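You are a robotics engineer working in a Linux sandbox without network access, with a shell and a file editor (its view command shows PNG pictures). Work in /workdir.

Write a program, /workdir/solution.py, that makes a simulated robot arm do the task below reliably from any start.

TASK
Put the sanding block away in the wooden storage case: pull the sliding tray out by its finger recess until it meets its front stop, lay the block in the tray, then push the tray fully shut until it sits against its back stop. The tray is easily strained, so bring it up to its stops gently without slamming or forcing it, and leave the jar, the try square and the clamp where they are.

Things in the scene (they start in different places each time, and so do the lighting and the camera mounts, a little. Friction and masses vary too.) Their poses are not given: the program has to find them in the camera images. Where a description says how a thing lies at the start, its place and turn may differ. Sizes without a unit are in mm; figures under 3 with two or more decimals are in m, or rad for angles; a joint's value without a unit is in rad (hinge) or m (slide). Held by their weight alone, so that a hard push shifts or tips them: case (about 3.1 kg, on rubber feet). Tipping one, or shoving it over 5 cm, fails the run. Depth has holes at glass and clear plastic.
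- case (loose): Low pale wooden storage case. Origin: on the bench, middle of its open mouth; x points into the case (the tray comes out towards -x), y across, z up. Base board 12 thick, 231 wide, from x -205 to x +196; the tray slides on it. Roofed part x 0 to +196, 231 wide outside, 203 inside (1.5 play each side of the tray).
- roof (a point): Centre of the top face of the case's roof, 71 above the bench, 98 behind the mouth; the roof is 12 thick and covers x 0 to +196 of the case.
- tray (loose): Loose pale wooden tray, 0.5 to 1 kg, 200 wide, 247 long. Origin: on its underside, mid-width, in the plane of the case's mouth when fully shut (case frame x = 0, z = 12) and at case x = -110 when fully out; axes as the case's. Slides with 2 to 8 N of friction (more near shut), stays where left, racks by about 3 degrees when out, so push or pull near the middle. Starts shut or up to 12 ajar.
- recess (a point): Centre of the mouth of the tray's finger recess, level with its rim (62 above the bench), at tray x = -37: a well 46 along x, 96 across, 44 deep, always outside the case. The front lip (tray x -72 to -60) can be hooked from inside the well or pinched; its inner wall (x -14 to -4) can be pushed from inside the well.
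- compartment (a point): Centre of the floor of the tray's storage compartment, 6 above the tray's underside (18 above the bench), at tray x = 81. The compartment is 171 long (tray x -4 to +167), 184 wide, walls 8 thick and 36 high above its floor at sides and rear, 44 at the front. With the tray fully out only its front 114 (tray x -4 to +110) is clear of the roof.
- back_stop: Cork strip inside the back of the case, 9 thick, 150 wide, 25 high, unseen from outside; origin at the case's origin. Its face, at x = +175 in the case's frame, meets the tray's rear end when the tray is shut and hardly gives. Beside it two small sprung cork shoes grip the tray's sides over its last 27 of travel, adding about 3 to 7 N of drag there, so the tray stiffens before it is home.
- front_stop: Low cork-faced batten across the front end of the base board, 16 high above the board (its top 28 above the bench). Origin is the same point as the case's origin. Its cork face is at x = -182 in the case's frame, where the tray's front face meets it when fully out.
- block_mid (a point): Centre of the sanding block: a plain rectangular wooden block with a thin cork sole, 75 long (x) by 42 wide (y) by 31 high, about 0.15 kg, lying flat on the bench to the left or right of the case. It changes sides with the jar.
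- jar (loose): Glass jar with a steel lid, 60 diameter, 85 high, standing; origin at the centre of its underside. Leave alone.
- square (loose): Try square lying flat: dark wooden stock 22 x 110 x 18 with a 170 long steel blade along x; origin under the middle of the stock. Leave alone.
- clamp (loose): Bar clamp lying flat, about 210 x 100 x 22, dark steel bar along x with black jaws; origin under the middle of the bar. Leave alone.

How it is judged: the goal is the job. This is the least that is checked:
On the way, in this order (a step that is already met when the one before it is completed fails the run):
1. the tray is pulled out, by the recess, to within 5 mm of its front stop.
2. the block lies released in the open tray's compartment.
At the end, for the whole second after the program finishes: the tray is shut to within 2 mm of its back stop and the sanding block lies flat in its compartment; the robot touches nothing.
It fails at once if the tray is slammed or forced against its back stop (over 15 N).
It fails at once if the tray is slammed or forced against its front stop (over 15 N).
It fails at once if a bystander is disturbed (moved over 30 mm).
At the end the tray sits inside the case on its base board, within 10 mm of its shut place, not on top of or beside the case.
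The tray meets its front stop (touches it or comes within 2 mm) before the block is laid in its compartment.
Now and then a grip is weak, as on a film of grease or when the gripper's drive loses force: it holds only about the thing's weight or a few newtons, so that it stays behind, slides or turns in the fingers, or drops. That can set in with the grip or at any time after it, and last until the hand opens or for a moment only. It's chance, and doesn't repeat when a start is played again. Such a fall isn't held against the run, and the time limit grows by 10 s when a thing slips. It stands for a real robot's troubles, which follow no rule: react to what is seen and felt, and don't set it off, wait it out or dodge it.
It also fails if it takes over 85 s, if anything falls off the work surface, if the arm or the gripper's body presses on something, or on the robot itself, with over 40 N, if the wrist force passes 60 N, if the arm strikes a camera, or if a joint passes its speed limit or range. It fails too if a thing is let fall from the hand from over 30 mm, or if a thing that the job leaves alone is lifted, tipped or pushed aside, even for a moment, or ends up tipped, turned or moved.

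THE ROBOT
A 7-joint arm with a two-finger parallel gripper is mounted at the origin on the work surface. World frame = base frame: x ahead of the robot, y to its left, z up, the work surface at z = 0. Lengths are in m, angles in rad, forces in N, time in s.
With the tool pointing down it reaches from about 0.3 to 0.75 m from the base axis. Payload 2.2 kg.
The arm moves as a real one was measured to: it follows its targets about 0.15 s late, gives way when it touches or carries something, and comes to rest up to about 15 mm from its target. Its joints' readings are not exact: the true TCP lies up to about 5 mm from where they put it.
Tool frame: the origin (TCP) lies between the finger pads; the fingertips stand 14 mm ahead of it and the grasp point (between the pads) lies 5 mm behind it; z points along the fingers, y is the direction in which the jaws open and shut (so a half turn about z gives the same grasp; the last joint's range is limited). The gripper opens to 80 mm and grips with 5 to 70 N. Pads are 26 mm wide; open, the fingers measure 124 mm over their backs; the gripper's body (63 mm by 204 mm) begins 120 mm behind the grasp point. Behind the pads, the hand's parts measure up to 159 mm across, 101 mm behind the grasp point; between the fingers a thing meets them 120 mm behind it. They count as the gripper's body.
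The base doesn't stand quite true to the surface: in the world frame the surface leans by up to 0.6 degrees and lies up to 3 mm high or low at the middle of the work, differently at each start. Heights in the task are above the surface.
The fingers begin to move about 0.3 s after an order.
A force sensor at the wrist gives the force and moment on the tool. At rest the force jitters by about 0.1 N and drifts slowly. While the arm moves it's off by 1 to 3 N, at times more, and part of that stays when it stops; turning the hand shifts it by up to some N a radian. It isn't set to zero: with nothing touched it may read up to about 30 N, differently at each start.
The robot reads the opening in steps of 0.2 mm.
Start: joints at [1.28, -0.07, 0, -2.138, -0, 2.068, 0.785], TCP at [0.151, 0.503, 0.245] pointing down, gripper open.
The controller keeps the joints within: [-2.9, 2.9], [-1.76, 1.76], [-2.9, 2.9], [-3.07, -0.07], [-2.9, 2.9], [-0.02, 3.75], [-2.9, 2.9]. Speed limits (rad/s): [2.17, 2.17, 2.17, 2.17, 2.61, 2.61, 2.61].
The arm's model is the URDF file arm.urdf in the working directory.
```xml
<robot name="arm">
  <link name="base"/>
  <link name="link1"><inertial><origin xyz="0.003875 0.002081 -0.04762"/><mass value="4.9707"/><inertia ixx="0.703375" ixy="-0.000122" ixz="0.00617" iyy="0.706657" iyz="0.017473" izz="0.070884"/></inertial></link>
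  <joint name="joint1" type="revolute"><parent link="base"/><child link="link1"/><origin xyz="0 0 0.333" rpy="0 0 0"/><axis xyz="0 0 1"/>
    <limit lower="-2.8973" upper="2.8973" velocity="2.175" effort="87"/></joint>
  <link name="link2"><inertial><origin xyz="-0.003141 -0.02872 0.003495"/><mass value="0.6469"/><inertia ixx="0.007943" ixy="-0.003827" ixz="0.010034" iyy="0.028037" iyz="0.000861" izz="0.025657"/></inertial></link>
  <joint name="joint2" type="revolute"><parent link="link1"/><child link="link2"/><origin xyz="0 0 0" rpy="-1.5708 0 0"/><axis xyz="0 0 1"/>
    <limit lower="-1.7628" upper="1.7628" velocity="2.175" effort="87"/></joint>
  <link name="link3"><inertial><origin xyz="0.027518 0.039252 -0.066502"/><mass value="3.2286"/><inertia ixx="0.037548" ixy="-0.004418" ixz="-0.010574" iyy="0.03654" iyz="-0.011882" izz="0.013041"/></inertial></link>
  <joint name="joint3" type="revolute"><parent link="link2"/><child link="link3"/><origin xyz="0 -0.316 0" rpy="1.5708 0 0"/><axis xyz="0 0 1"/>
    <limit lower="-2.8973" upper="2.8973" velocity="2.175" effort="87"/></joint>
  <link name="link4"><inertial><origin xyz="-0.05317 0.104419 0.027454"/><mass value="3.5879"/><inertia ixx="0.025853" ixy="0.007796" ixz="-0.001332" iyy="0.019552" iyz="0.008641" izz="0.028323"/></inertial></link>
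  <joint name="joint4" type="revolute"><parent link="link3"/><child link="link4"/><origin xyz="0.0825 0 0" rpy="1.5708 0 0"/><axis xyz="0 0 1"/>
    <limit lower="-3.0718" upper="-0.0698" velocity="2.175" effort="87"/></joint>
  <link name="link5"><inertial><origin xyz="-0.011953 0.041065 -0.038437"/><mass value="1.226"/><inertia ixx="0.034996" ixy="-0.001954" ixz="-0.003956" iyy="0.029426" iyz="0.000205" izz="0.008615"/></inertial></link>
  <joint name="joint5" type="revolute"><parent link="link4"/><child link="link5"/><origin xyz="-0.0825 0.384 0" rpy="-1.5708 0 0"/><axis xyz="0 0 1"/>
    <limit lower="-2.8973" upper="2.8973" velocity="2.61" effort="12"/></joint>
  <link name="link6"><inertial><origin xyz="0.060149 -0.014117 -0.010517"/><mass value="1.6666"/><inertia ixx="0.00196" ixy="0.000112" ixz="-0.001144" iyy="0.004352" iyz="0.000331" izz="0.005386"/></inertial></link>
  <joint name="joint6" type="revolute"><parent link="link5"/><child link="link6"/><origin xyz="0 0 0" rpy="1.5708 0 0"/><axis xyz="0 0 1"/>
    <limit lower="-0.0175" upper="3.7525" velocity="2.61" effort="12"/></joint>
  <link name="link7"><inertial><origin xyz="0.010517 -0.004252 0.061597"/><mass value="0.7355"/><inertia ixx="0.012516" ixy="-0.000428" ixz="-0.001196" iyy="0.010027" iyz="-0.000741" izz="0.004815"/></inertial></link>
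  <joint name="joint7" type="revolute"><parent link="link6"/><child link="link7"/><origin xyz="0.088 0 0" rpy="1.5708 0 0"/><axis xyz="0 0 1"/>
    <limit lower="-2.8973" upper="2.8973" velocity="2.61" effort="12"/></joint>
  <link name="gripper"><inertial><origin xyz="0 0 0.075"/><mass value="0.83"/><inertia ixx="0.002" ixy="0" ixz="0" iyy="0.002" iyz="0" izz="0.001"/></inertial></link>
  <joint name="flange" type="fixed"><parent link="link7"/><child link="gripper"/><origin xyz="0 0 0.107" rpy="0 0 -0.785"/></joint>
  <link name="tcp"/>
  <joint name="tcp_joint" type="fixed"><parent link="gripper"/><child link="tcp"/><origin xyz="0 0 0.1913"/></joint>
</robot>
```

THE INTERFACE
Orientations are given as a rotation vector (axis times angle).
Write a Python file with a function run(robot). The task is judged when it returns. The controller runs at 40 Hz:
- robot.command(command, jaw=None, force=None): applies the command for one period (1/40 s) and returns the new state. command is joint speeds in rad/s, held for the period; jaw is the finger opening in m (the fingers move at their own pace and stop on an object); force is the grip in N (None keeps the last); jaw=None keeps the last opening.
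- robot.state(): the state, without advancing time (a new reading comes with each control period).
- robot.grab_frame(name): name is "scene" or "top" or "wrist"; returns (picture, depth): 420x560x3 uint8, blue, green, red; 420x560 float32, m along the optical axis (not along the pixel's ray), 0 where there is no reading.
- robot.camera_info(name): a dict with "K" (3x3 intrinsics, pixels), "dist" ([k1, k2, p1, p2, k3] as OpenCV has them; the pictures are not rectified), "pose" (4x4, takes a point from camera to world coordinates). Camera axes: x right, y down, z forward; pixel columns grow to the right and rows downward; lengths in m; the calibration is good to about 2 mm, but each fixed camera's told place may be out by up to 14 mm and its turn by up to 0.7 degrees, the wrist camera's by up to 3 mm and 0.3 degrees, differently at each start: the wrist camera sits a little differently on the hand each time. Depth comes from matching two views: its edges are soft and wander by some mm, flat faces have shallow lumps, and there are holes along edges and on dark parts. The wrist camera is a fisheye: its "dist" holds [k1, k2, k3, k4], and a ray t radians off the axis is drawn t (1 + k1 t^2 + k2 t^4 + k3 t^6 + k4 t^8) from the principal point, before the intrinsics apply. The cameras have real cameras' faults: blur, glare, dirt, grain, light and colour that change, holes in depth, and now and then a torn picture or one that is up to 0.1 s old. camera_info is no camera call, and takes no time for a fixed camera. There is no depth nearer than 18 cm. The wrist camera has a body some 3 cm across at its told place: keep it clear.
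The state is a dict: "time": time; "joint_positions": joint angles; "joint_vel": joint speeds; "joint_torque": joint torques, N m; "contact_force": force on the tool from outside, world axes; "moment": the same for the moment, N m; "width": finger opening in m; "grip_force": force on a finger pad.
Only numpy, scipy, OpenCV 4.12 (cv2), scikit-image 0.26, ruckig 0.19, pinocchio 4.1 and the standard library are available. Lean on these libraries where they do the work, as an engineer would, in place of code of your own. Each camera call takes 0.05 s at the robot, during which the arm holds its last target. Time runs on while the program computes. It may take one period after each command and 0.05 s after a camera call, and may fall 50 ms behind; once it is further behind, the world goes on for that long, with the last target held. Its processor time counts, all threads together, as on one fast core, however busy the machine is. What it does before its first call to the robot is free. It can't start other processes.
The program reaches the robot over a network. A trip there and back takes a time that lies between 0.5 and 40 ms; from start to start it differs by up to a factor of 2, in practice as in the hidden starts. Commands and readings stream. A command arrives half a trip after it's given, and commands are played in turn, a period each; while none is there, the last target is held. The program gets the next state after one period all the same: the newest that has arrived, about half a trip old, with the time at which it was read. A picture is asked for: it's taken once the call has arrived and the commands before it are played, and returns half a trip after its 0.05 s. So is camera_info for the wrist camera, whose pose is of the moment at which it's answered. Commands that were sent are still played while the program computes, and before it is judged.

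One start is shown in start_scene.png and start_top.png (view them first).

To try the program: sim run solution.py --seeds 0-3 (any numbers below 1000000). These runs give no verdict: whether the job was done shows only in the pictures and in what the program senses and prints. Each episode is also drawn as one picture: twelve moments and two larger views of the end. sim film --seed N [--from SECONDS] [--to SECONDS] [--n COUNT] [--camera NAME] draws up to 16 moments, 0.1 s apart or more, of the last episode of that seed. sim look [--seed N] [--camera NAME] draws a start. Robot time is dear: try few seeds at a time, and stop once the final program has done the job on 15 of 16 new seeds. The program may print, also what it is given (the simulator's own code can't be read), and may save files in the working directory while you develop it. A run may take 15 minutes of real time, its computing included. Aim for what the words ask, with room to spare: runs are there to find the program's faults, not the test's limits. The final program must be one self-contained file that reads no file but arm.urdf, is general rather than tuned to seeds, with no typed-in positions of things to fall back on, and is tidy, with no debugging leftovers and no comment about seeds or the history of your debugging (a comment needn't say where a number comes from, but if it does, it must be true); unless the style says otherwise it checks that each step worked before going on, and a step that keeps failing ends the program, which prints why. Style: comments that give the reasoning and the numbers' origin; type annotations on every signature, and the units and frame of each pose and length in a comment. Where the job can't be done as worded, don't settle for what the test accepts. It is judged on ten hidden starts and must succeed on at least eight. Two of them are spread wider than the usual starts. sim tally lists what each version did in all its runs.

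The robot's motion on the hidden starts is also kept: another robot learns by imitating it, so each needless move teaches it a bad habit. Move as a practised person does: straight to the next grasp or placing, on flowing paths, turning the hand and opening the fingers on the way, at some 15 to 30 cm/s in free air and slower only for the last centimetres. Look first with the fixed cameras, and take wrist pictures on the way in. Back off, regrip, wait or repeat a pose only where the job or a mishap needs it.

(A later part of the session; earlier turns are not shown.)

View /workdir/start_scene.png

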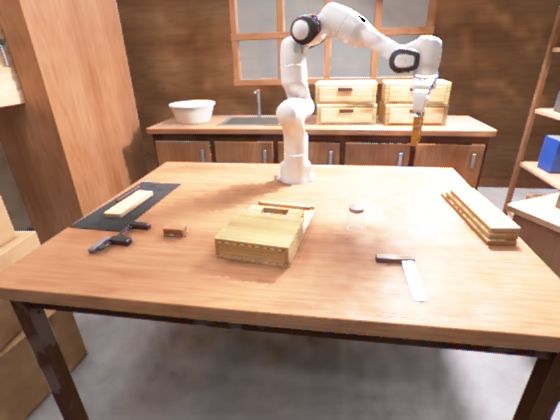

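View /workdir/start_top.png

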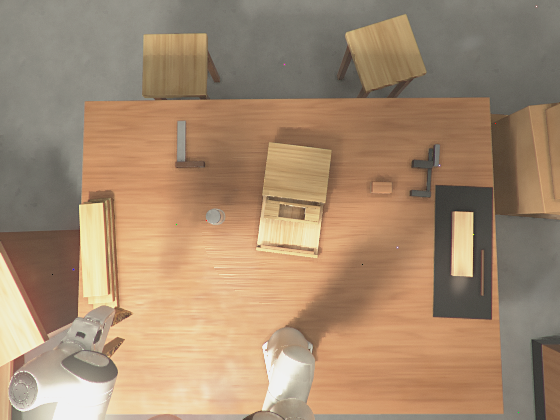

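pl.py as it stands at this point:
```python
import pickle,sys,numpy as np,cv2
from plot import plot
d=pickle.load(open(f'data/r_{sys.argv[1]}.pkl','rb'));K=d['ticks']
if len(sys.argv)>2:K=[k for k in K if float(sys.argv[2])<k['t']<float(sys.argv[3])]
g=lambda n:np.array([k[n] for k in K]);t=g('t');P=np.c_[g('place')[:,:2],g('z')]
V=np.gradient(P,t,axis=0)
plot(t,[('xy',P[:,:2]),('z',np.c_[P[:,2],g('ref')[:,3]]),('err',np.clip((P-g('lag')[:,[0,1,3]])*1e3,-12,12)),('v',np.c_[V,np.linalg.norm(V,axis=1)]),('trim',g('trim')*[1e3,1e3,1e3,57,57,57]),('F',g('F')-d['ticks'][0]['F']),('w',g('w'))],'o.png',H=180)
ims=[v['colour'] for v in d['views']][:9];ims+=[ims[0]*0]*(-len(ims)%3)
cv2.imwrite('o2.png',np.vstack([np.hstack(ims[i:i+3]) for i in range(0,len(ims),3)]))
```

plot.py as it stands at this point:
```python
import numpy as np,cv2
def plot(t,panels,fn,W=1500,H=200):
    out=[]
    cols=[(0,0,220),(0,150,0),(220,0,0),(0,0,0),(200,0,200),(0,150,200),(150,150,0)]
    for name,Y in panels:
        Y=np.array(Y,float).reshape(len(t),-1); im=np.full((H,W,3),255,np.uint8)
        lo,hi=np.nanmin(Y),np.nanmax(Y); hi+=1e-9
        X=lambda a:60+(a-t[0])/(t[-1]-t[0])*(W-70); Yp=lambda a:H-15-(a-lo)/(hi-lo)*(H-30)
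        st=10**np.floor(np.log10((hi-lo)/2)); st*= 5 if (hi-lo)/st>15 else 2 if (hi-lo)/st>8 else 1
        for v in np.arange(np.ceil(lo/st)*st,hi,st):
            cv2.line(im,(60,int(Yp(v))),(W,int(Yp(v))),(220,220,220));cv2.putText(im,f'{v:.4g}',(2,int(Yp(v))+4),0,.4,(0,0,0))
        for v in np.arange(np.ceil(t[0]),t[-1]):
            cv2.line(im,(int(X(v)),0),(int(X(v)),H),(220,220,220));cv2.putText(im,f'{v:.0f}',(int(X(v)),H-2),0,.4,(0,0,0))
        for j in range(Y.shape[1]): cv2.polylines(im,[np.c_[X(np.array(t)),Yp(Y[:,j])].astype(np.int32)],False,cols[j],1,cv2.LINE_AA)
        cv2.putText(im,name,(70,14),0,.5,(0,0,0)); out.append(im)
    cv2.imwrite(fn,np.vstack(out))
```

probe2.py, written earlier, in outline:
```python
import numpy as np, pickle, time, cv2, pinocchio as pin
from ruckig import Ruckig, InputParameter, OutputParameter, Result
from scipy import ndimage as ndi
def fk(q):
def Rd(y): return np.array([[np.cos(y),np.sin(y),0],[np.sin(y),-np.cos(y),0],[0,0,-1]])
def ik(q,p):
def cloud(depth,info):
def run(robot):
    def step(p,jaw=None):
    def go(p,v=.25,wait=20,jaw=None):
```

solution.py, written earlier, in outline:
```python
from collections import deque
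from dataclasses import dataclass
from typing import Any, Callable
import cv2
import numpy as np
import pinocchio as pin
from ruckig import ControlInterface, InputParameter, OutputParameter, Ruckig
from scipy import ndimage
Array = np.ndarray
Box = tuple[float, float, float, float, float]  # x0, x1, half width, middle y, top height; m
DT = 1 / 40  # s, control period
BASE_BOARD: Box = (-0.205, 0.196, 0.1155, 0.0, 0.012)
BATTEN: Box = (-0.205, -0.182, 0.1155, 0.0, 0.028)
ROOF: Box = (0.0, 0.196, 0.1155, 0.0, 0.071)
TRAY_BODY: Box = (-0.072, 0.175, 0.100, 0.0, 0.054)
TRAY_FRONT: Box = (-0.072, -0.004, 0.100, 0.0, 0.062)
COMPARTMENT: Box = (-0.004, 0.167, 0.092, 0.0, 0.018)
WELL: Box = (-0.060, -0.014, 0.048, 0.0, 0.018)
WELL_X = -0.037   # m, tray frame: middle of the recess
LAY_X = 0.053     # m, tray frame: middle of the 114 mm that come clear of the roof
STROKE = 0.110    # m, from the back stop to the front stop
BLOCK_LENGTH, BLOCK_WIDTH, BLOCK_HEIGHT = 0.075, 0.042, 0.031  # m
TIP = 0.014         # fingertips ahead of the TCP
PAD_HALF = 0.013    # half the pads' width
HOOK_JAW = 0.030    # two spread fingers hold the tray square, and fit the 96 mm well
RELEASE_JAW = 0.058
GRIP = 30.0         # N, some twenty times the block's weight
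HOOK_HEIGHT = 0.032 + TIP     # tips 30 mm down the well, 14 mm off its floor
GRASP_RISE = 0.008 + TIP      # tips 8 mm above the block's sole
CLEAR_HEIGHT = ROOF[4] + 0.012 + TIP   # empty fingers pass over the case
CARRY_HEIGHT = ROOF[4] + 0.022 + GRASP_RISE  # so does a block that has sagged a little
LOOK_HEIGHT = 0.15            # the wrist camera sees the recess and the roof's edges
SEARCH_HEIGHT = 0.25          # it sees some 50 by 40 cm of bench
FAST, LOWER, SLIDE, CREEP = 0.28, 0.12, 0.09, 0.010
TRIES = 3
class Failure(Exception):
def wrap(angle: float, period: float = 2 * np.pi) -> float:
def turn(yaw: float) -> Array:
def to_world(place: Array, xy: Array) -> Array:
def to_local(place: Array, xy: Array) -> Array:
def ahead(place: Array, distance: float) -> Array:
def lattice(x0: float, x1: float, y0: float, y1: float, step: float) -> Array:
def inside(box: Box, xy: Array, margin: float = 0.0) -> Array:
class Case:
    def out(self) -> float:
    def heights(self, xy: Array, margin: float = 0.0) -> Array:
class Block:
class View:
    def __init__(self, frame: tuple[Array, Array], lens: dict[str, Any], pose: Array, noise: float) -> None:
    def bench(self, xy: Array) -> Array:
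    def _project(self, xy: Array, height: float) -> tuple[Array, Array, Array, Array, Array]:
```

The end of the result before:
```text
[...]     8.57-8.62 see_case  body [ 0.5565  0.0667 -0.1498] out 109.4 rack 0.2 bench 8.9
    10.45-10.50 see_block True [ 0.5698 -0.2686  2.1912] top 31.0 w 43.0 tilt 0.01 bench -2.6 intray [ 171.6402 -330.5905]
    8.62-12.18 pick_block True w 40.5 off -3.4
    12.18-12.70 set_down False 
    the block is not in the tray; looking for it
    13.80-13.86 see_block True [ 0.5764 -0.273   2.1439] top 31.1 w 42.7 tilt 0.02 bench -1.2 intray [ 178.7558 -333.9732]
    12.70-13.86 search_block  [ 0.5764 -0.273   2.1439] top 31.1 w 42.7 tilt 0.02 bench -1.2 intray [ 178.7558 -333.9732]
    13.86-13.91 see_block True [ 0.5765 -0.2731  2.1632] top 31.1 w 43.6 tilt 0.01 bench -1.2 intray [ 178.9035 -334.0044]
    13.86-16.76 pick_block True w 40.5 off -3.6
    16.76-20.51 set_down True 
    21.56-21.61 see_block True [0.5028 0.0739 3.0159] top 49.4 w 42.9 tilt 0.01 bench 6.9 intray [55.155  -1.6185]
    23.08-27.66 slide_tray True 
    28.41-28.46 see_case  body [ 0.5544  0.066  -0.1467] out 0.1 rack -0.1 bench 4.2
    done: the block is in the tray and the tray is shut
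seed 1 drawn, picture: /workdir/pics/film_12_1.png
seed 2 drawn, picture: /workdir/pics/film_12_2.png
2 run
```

```bash
cd /workdir; python3 pl.py 1327726; cp o.png o3.png; python3 pl.py 1327641
```

View /workdir/o.png

View /workdir/o3.png

View /workdir/o2.png

View /workdir/pics/film_12_2.png

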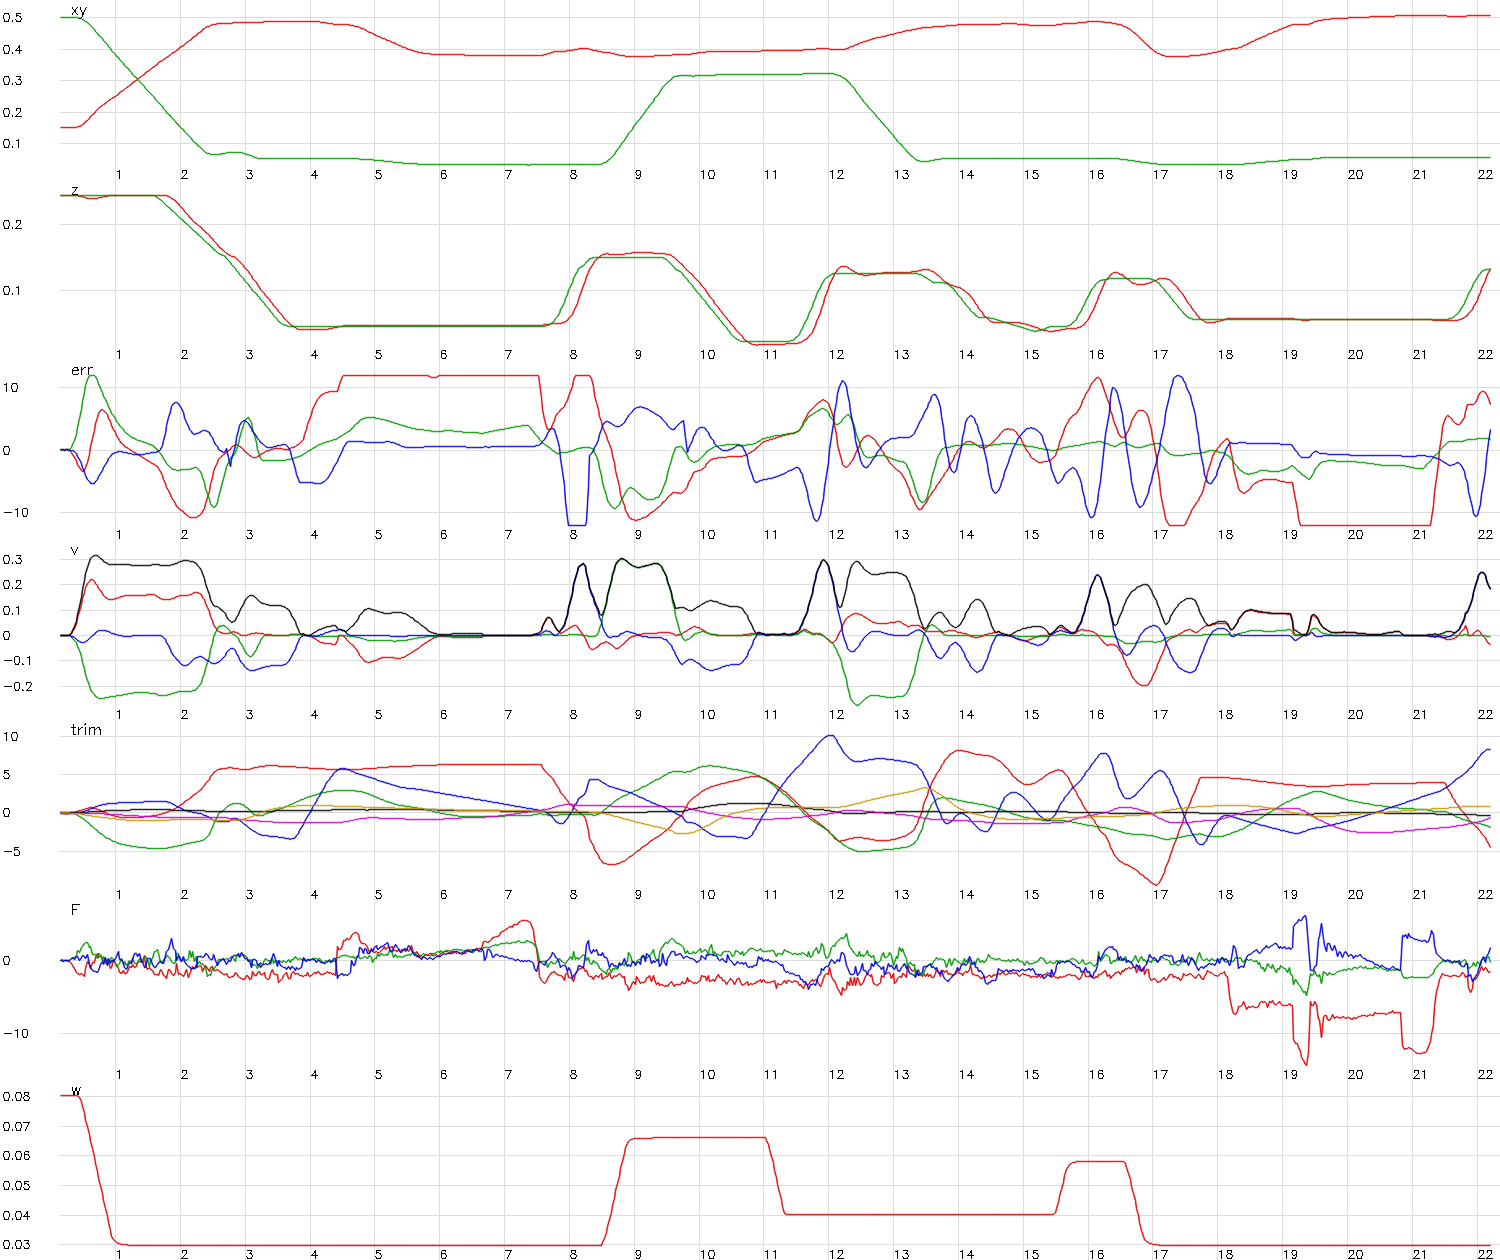

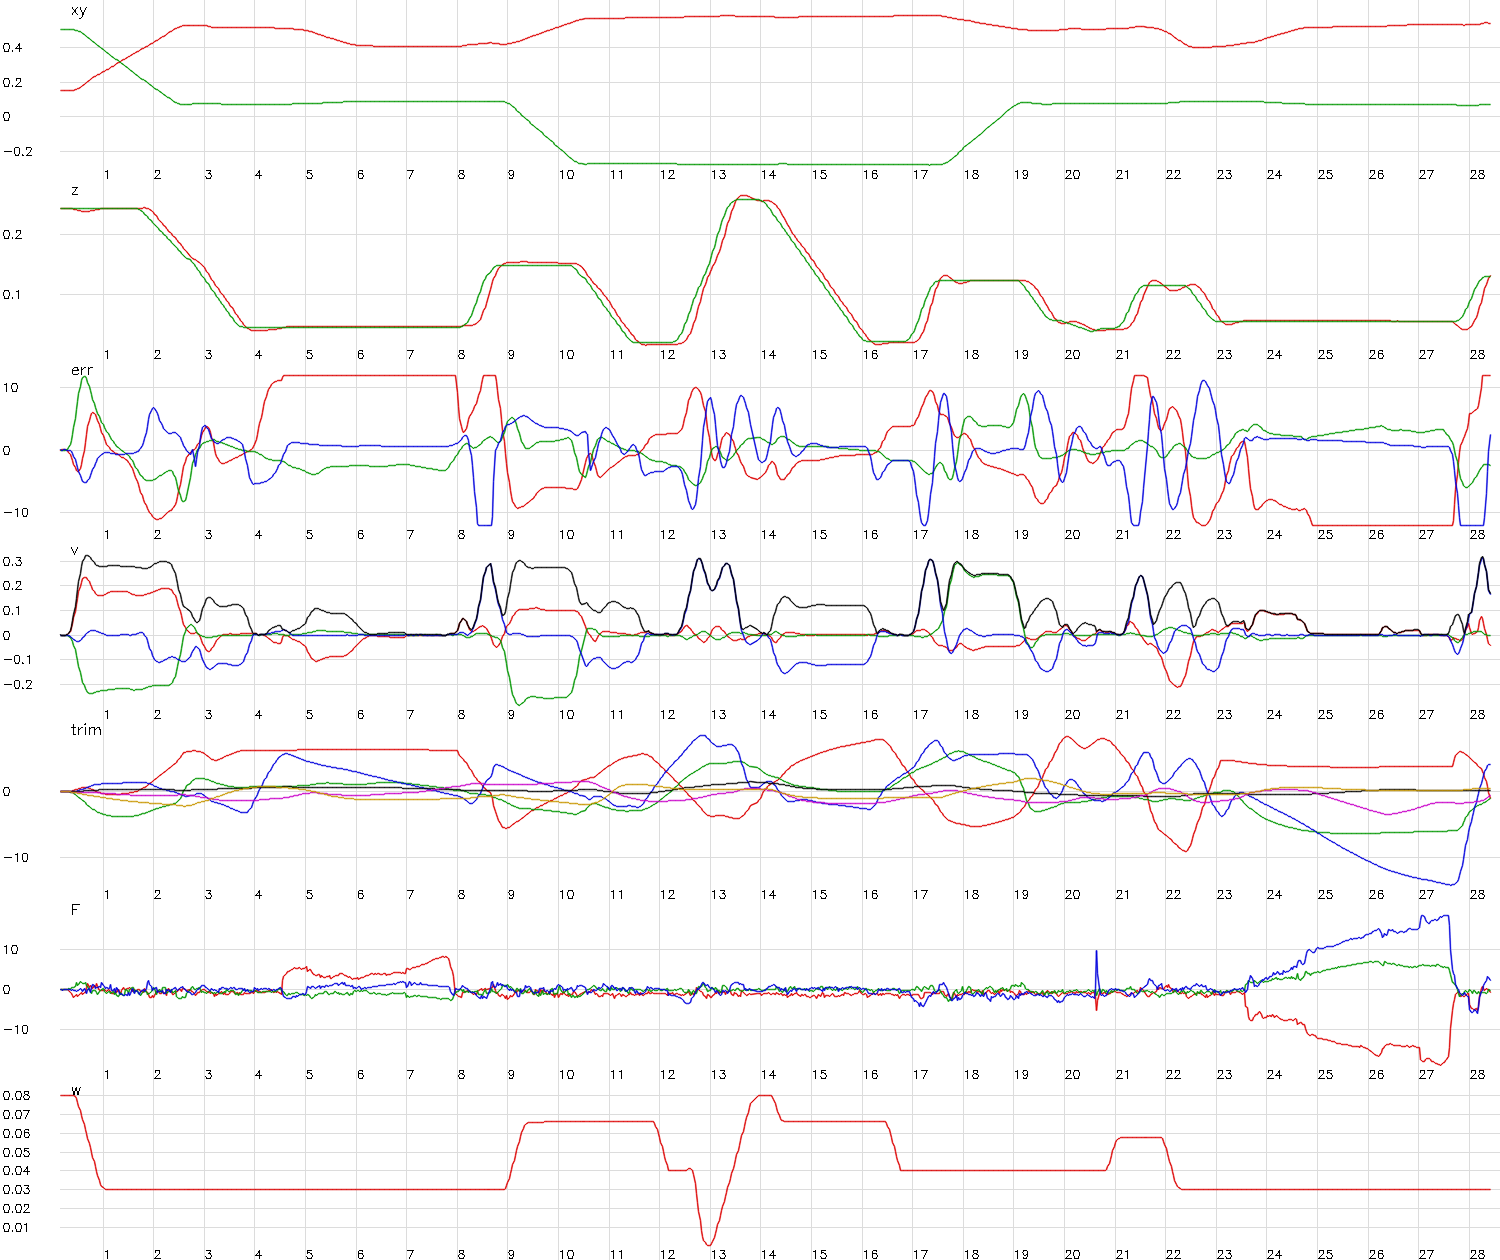

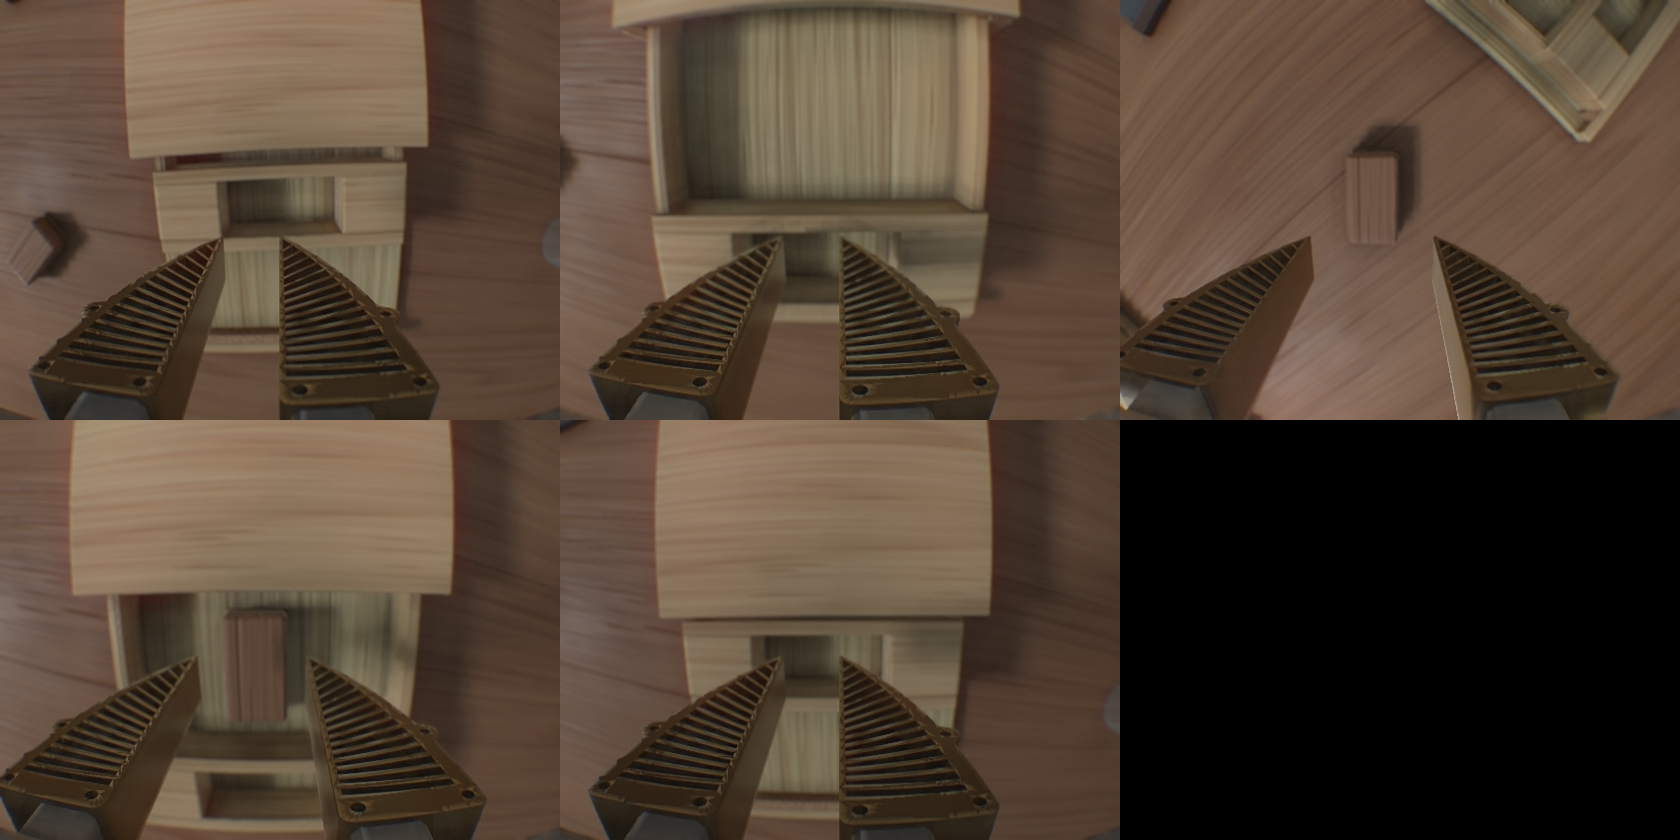

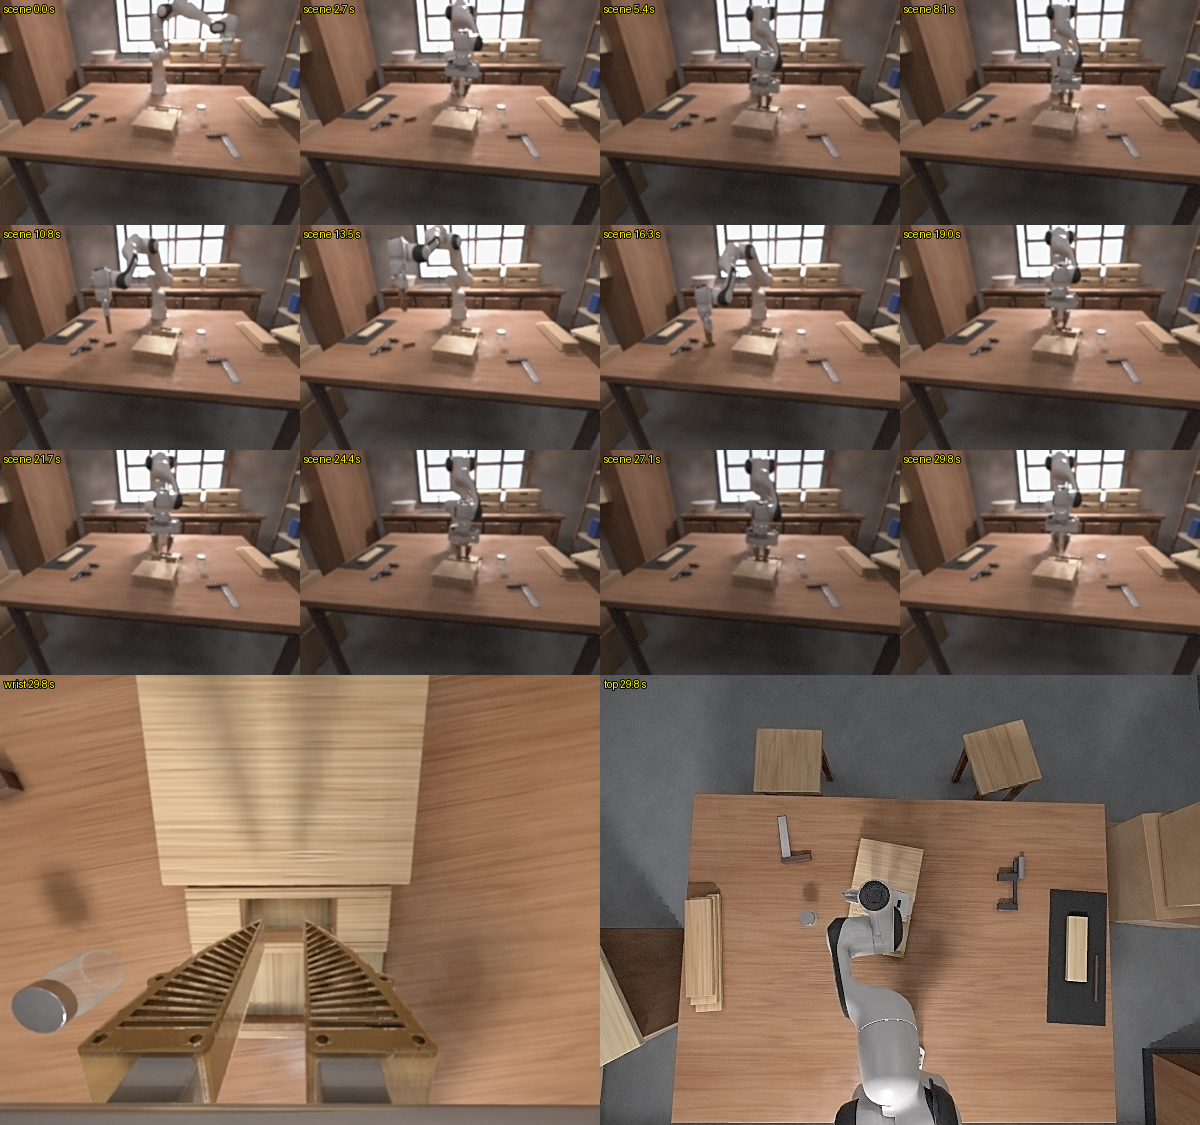

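```bash
cd /workdir; cat > sl.py <<'E'
import pickle,sys,numpy as np,cv2
from solution import *
from plot import plot
ims=[]
for n in sys.argv[1:]:
  d=pickle.load(open(f'data/r_{n}.pkl','rb'));row=[]
  for e in [e for e in d['ev'] if e[0]=='slide_tray'][:2]:
    K=[k for k in d['ticks'] if e[1]<=k['t']<=e[2]+.6];g=lambda n:np.array([k[n] for k in K]);sign=e[3][0];b=e[4]['body']
    end=ahead(b,WELL[1]-PAD_HALF if sign>0 else WELL[0]+PAD_HALF-STROKE);L=to_local(end,g('place')[:,:2]);left=-sign*L[:,0]
    F=g('F')-g('F')[0];Fl=F[:,:2]@turn(b[2]);t=g('t')
    print(n,sign,'min left %.1f'%(left.min()*1e3),'lat %.1f'%(L[np.argmin(left),1]*1e3),'peak %.1f'%(-sign*Fl[:,0]).max())
    plot(t,[(f'{n} F along,lat,z',np.c_[-sign*Fl[:,0],Fl[:,1],F[:,2]]),('left mm, speed, z',np.c_[np.clip(left*1e3,-5,40),np.clip(-np.gradient(left,t)*1e3,-5,40),np.clip((g('z')-K[0]['z'])*1e3,-5,40)])],'t.png',W=800,H=170)
    row.append(cv2.imread('t.png'))
  ims.append(np.hstack(row+[row[0]*0]*(2-len(row))))
cv2.imwrite('o.png',np.vstack(ims))
E
python3 sl.py 1327641 1327726
cat > v5.py <<'E'
from probe2 import *
import glob
np.set_printoptions(precision=2,suppress=True,linewidth=170)
for f in sorted(glob.glob('data/p_*')):
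  L=pickle.load(open(f,'rb'))['log']
  t=np.array([l[2]['time'] for l in L]);qt=np.array([l[1] for l in L]);q=np.array([l[2]['joint_positions'] for l in L]);v=np.array([l[2]['joint_vel'] for l in L]);tau=np.array([l[2]['joint_torque'] for l in L])
  a=np.gradient(v,t,axis=0)
  J=np.array([pin.computeFrameJacobian(m,D,x,F,pin.LOCAL_WORLD_ALIGNED) for x in q])
  G=np.array([pin.computeGeneralizedGravity(m,D,x).copy() for x in q])
  Id=np.array([pin.rnea(m,D,x,y,z).copy() for x,y,z in zip(q,v,a)])
  print('tau-rnea',(tau-Id).std(0),(tau-Id).mean(0))
  for dl in (0,.5,1,1.5,2,3):
    e=np.array([np.interp(np.arange(len(t))-dl,np.arange(len(t)),qt[:,j]) for j in range(7)]).T-q
    JJ=lambda s,x:np.einsum('nij,nik,nk->nj',J[:,s],J[:,s],x)
    cols=[e*np.eye(7)[j] for j in range(7)]+[JJ(slice(0,3),e),JJ(slice(3,6),e)]+[-v*np.eye(7)[j] for j in range(7)]+[-JJ(slice(0,3),v),-JJ(slice(3,6),v)]+[np.ones_like(e)*np.eye(7)[j] for j in range(7)]
    A=np.array([c.ravel() for c in cols]).T;y=(tau-G).ravel();x=np.linalg.lstsq(A,y,rcond=None)[0]
    print(dl,x[:18],(A@x-y).std(),y.std())
E
python3 v5.py
```

View /workdir/o.png

```text
1327641 -1 min left 1.0 lat -0.2 peak 8.4
1327641 1 min left -3.0 lat -1.1 peak 13.3
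1327726 -1 min left 1.6 lat 0.2 peak 9.2
1327726 1 min left -8.1 lat -0.5 peak 18.6
tau-rnea [1.01 1.23 0.69 0.72 0.14 0.68 0.3 ] [-0.01 -0.98  0.12  0.84  0.03  0.58  0.22]
0 [   57.51    52.09    41.07    19.48 15102.38    27.47     7.1    254.35     0.46    10.7      7.35   -10.01     4.11   189.53     4.79     1.33    21.4     -0.12] 0.2988946411931835 1.070640193598771
0.5 [   60.91    54.58    40.26    22.2  13346.56    28.17     8.26   285.07    -0.1     10.49     7.49   -10.4      4.64   192.22     4.77     1.49    22.25    -0.21] 0.2905457760487021 1.070640193598771
1 [   63.54    57.14    39.36    25.2  10659.      28.97     9.38   319.67    -0.87    10.08     7.59   -10.95     5.2    192.04     4.76     1.61    22.85    -0.33] 0.28764665381341176 1.070640193598771
1.5 [  64.78   59.73   38.47   27.93 7334.68   29.89   10.28  351.94   -1.9     9.41    7.6   -11.52    5.65  188.59    4.68    1.67   22.39   -0.46] 0.29207669619786875 1.070640193598771
2 [  64.81   62.54   37.5    30.41 2599.5    31.08   10.96  383.79   -3.32    8.55    7.57  -12.28    6.01  180.35    4.59    1.65   21.18   -0.64] 0.30498269952194423 1.070640193598771
3 [   61.51    68.35    35.37    32.75 -8933.79    34.01    11.51   425.74    -6.93     6.46     7.2    -13.77     6.09   152.97     4.22     1.42    15.15    -0.98] 0.3480004290389582 1.070640193598771
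tau-rnea [0.85 1.4  0.62 0.74 0.2  0.62 0.31] [-0.78 -1.26  0.15  0.71 -0.07  0.59 -0.04]
0 [   51.66    58.1     49.65    20.94 19567.28    23.5      3.29   219.63     5.93    10.14     9.1     -6.72     4.86    56.57     3.53     0.62    16.45     0.84] 0.31586424646133304 1.1558970003366287
0.5 [   54.87    60.57    48.12    23.62 17636.07    24.58     4.8    249.88     5.87     9.94     9.14    -7.11     5.35    60.06     3.69     0.9     17.56     0.77] 0.3049229457164233 1.1558970003366287
1 [   57.84    62.79    46.34    26.5  15503.22    25.74     6.34   286.       5.78     9.61     9.08    -7.64     5.84    63.44     3.86     1.16    18.63     0.69] 0.2974041040340954 1.1558970003366287
1.5 [   60.03    64.74    44.64    29.22 13523.71    26.89     7.62   321.53     5.59     9.11     8.9     -8.18     6.23    65.55     3.95     1.33    18.76     0.59] 0.29657294638598597 1.1558970003366287
2 [   61.74    66.43    42.84    31.82 11553.14    28.11     8.63   360.26     5.3      8.48     8.63    -8.94     6.54    66.26     4.02     1.42    18.36     0.48] 0.30328690532352964 1.1558970003366287
3 [  62.71   69.57   39.84   35.1  8869.21   30.47    9.31  420.99    4.15    6.88    7.82  -10.63    6.59   59.43    3.87    1.32   13.73    0.21] 0.33973096220160204 1.1558970003366287
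```

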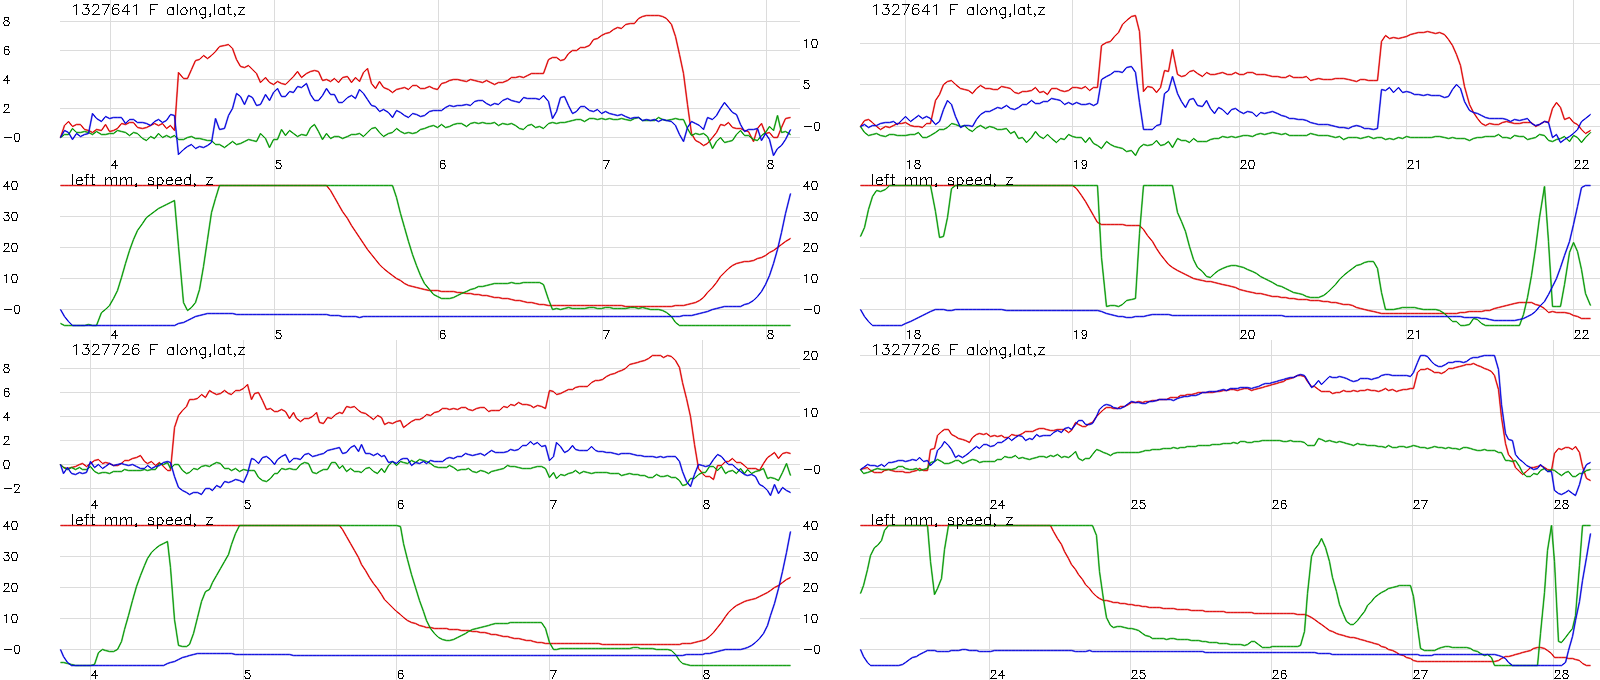

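```bash
cd /workdir; cat > v6.py <<'E'
from probe2 import *
from plot import plot
import glob
from scipy.optimize import least_squares
from scipy.signal import savgol_filter as sg
np.set_printoptions(precision=3,suppress=True,linewidth=170)
S=[]
for f in sorted(glob.glob('data/p_*')):
  L=pickle.load(open(f,'rb'))['log']
  S.append((np.array([l[2]['time'] for l in L]),np.array([l[1] for l in L]),np.array([l[2]['joint_positions'] for l in L]),None))
for f in sorted(glob.glob('data/r_*'))[:2]:
  d=pickle.load(open(f,'rb'));K=d['ticks'];q=K[0]['q'].copy();q[2]=0;Q=[]
  for k in K:
    for _ in range(3):
      T=fk(q);r=k['ref'];e=np.r_[r[[0,1,3]]-T[:3,3],pin.log3(Rd(r[2])@T[:3,:3].T)]+k['trim']
      J=pin.computeFrameJacobian(m,D,q,F,pin.LOCAL_WORLD_ALIGNED);i=[0,1,3,4,5,6];q[i]+=np.linalg.solve(J[:,i],e)
    Q.append(q.copy())
  S.append((np.array([k['t'] for k in K]),np.array(Q),np.array([k['q'] for k in K]),[(e[1],e[2]+.3) for e in d['ev'] if e[0]=='slide_tray']))
R=[]
for t,qt,q,ex in S:
  u=np.arange(t[0],t[-1],.025);I=lambda Y,u:np.array([np.interp(u,t,Y[:,j]) for j in range(7)]).T
  q=I(q,u);v=sg(q,5,2,deriv=1,delta=.025,axis=0);a=sg(q,9,3,deriv=2,delta=.025,axis=0)
  ok=np.ones(len(u),bool)
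  for A,B in ex or []: ok&=~((u>A)&(u<B))
  s=np.zeros(7);H=[]
  for k in range(len(u)): s=np.clip(s+v[k]*.025/.001,-1,1);H.append(s)
  J=np.array([pin.computeFrameJacobian(m,D,x,F,pin.LOCAL_WORLD_ALIGNED) for x in q])
  Ma=np.array([pin.rnea(m,D,x,y,z).copy()-pin.computeGeneralizedGravity(m,D,x) for x,y,z in zip(q,v,a)])
  R.append((I(qt,u-.025)-q,v,a,np.array(H),J,Ma,ok))
e,v,a,H,J,Ma,ok=[np.concatenate(x) for x in zip(*R)]
JJ=np.einsum('nki,nkj->nij',J[:,:3],J[:,:3]);JR=np.einsum('nki,nkj->nij',J[:,3:],J[:,3:])
def pred(x,fr=1,dm=1,im=1):
  K=np.diag(x[:7])+x[7]*JJ+x[8]*JR; Dm=np.diag(x[9:16])+x[16]*JJ+x[17]*JR
  return np.linalg.solve(K,(np.einsum('nij,nj->ni',Dm,v)*dm+im*(Ma+x[32]*a)+fr*(H*x[18:25]+x[25:32]))[...,None])[...,0]
x0=np.r_[40,30,50,25,35,25,10,400,15,4,6,5,5,3,2,1,37,2,1,1.2,.7,.7,.5,.6,.3,np.zeros(7),.1]
C=lambda d:np.einsum('nij,nj->ni',J,d)
res=lambda x:np.r_[(C(e-pred(x))*[1,1,1,.2,.2,.1])[ok].ravel(),((e-pred(x))*.1)[ok].ravel(),(x-x0)/(abs(x0)+1)*.01]
r=least_squares(res,x0,loss='soft_l1',f_scale=.002,x_scale=abs(x0)+1);x=r.x
print(x[:9],x[9:18],x[18:25],x[25:],sep='\n')
print(C(e-.125*v)[ok].std(0)*1e3,C(e-pred(x))[ok].std(0)*1e3)
n=slice(len(R[0][0])+len(R[1][0]),len(R[0][0])+len(R[1][0])+len(R[2][0]))
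plot(np.arange(len(e[n]))*.025,[('xyz'[j]+' meas, model, friction only',(np.c_[C(e-.125*v)[n,j],C(pred(x)-.125*v)[n,j],C(pred(x,1,0,0))[n,j]]*ok[n,None])*1e3) for j in range(3)],'o.png',H=280)
E
python3 v6.py
```

View /workdir/o.png

```text
[ 79.181  53.572  56.27   14.786 329.667  35.076  18.584 334.599   7.8  ]
[13.887  9.856  5.586  5.297  3.109  6.201  2.833 18.745  1.754]
[0.698 0.9   0.456 0.187 4.23  0.787 0.289]
[-0.218 -0.86   0.075  0.474 -0.117  0.29  -0.101  0.301]
[ 5.182  4.25   5.107  9.798 19.343 25.637] [2.368 1.9   2.19  5.47  6.585 8.687]
```

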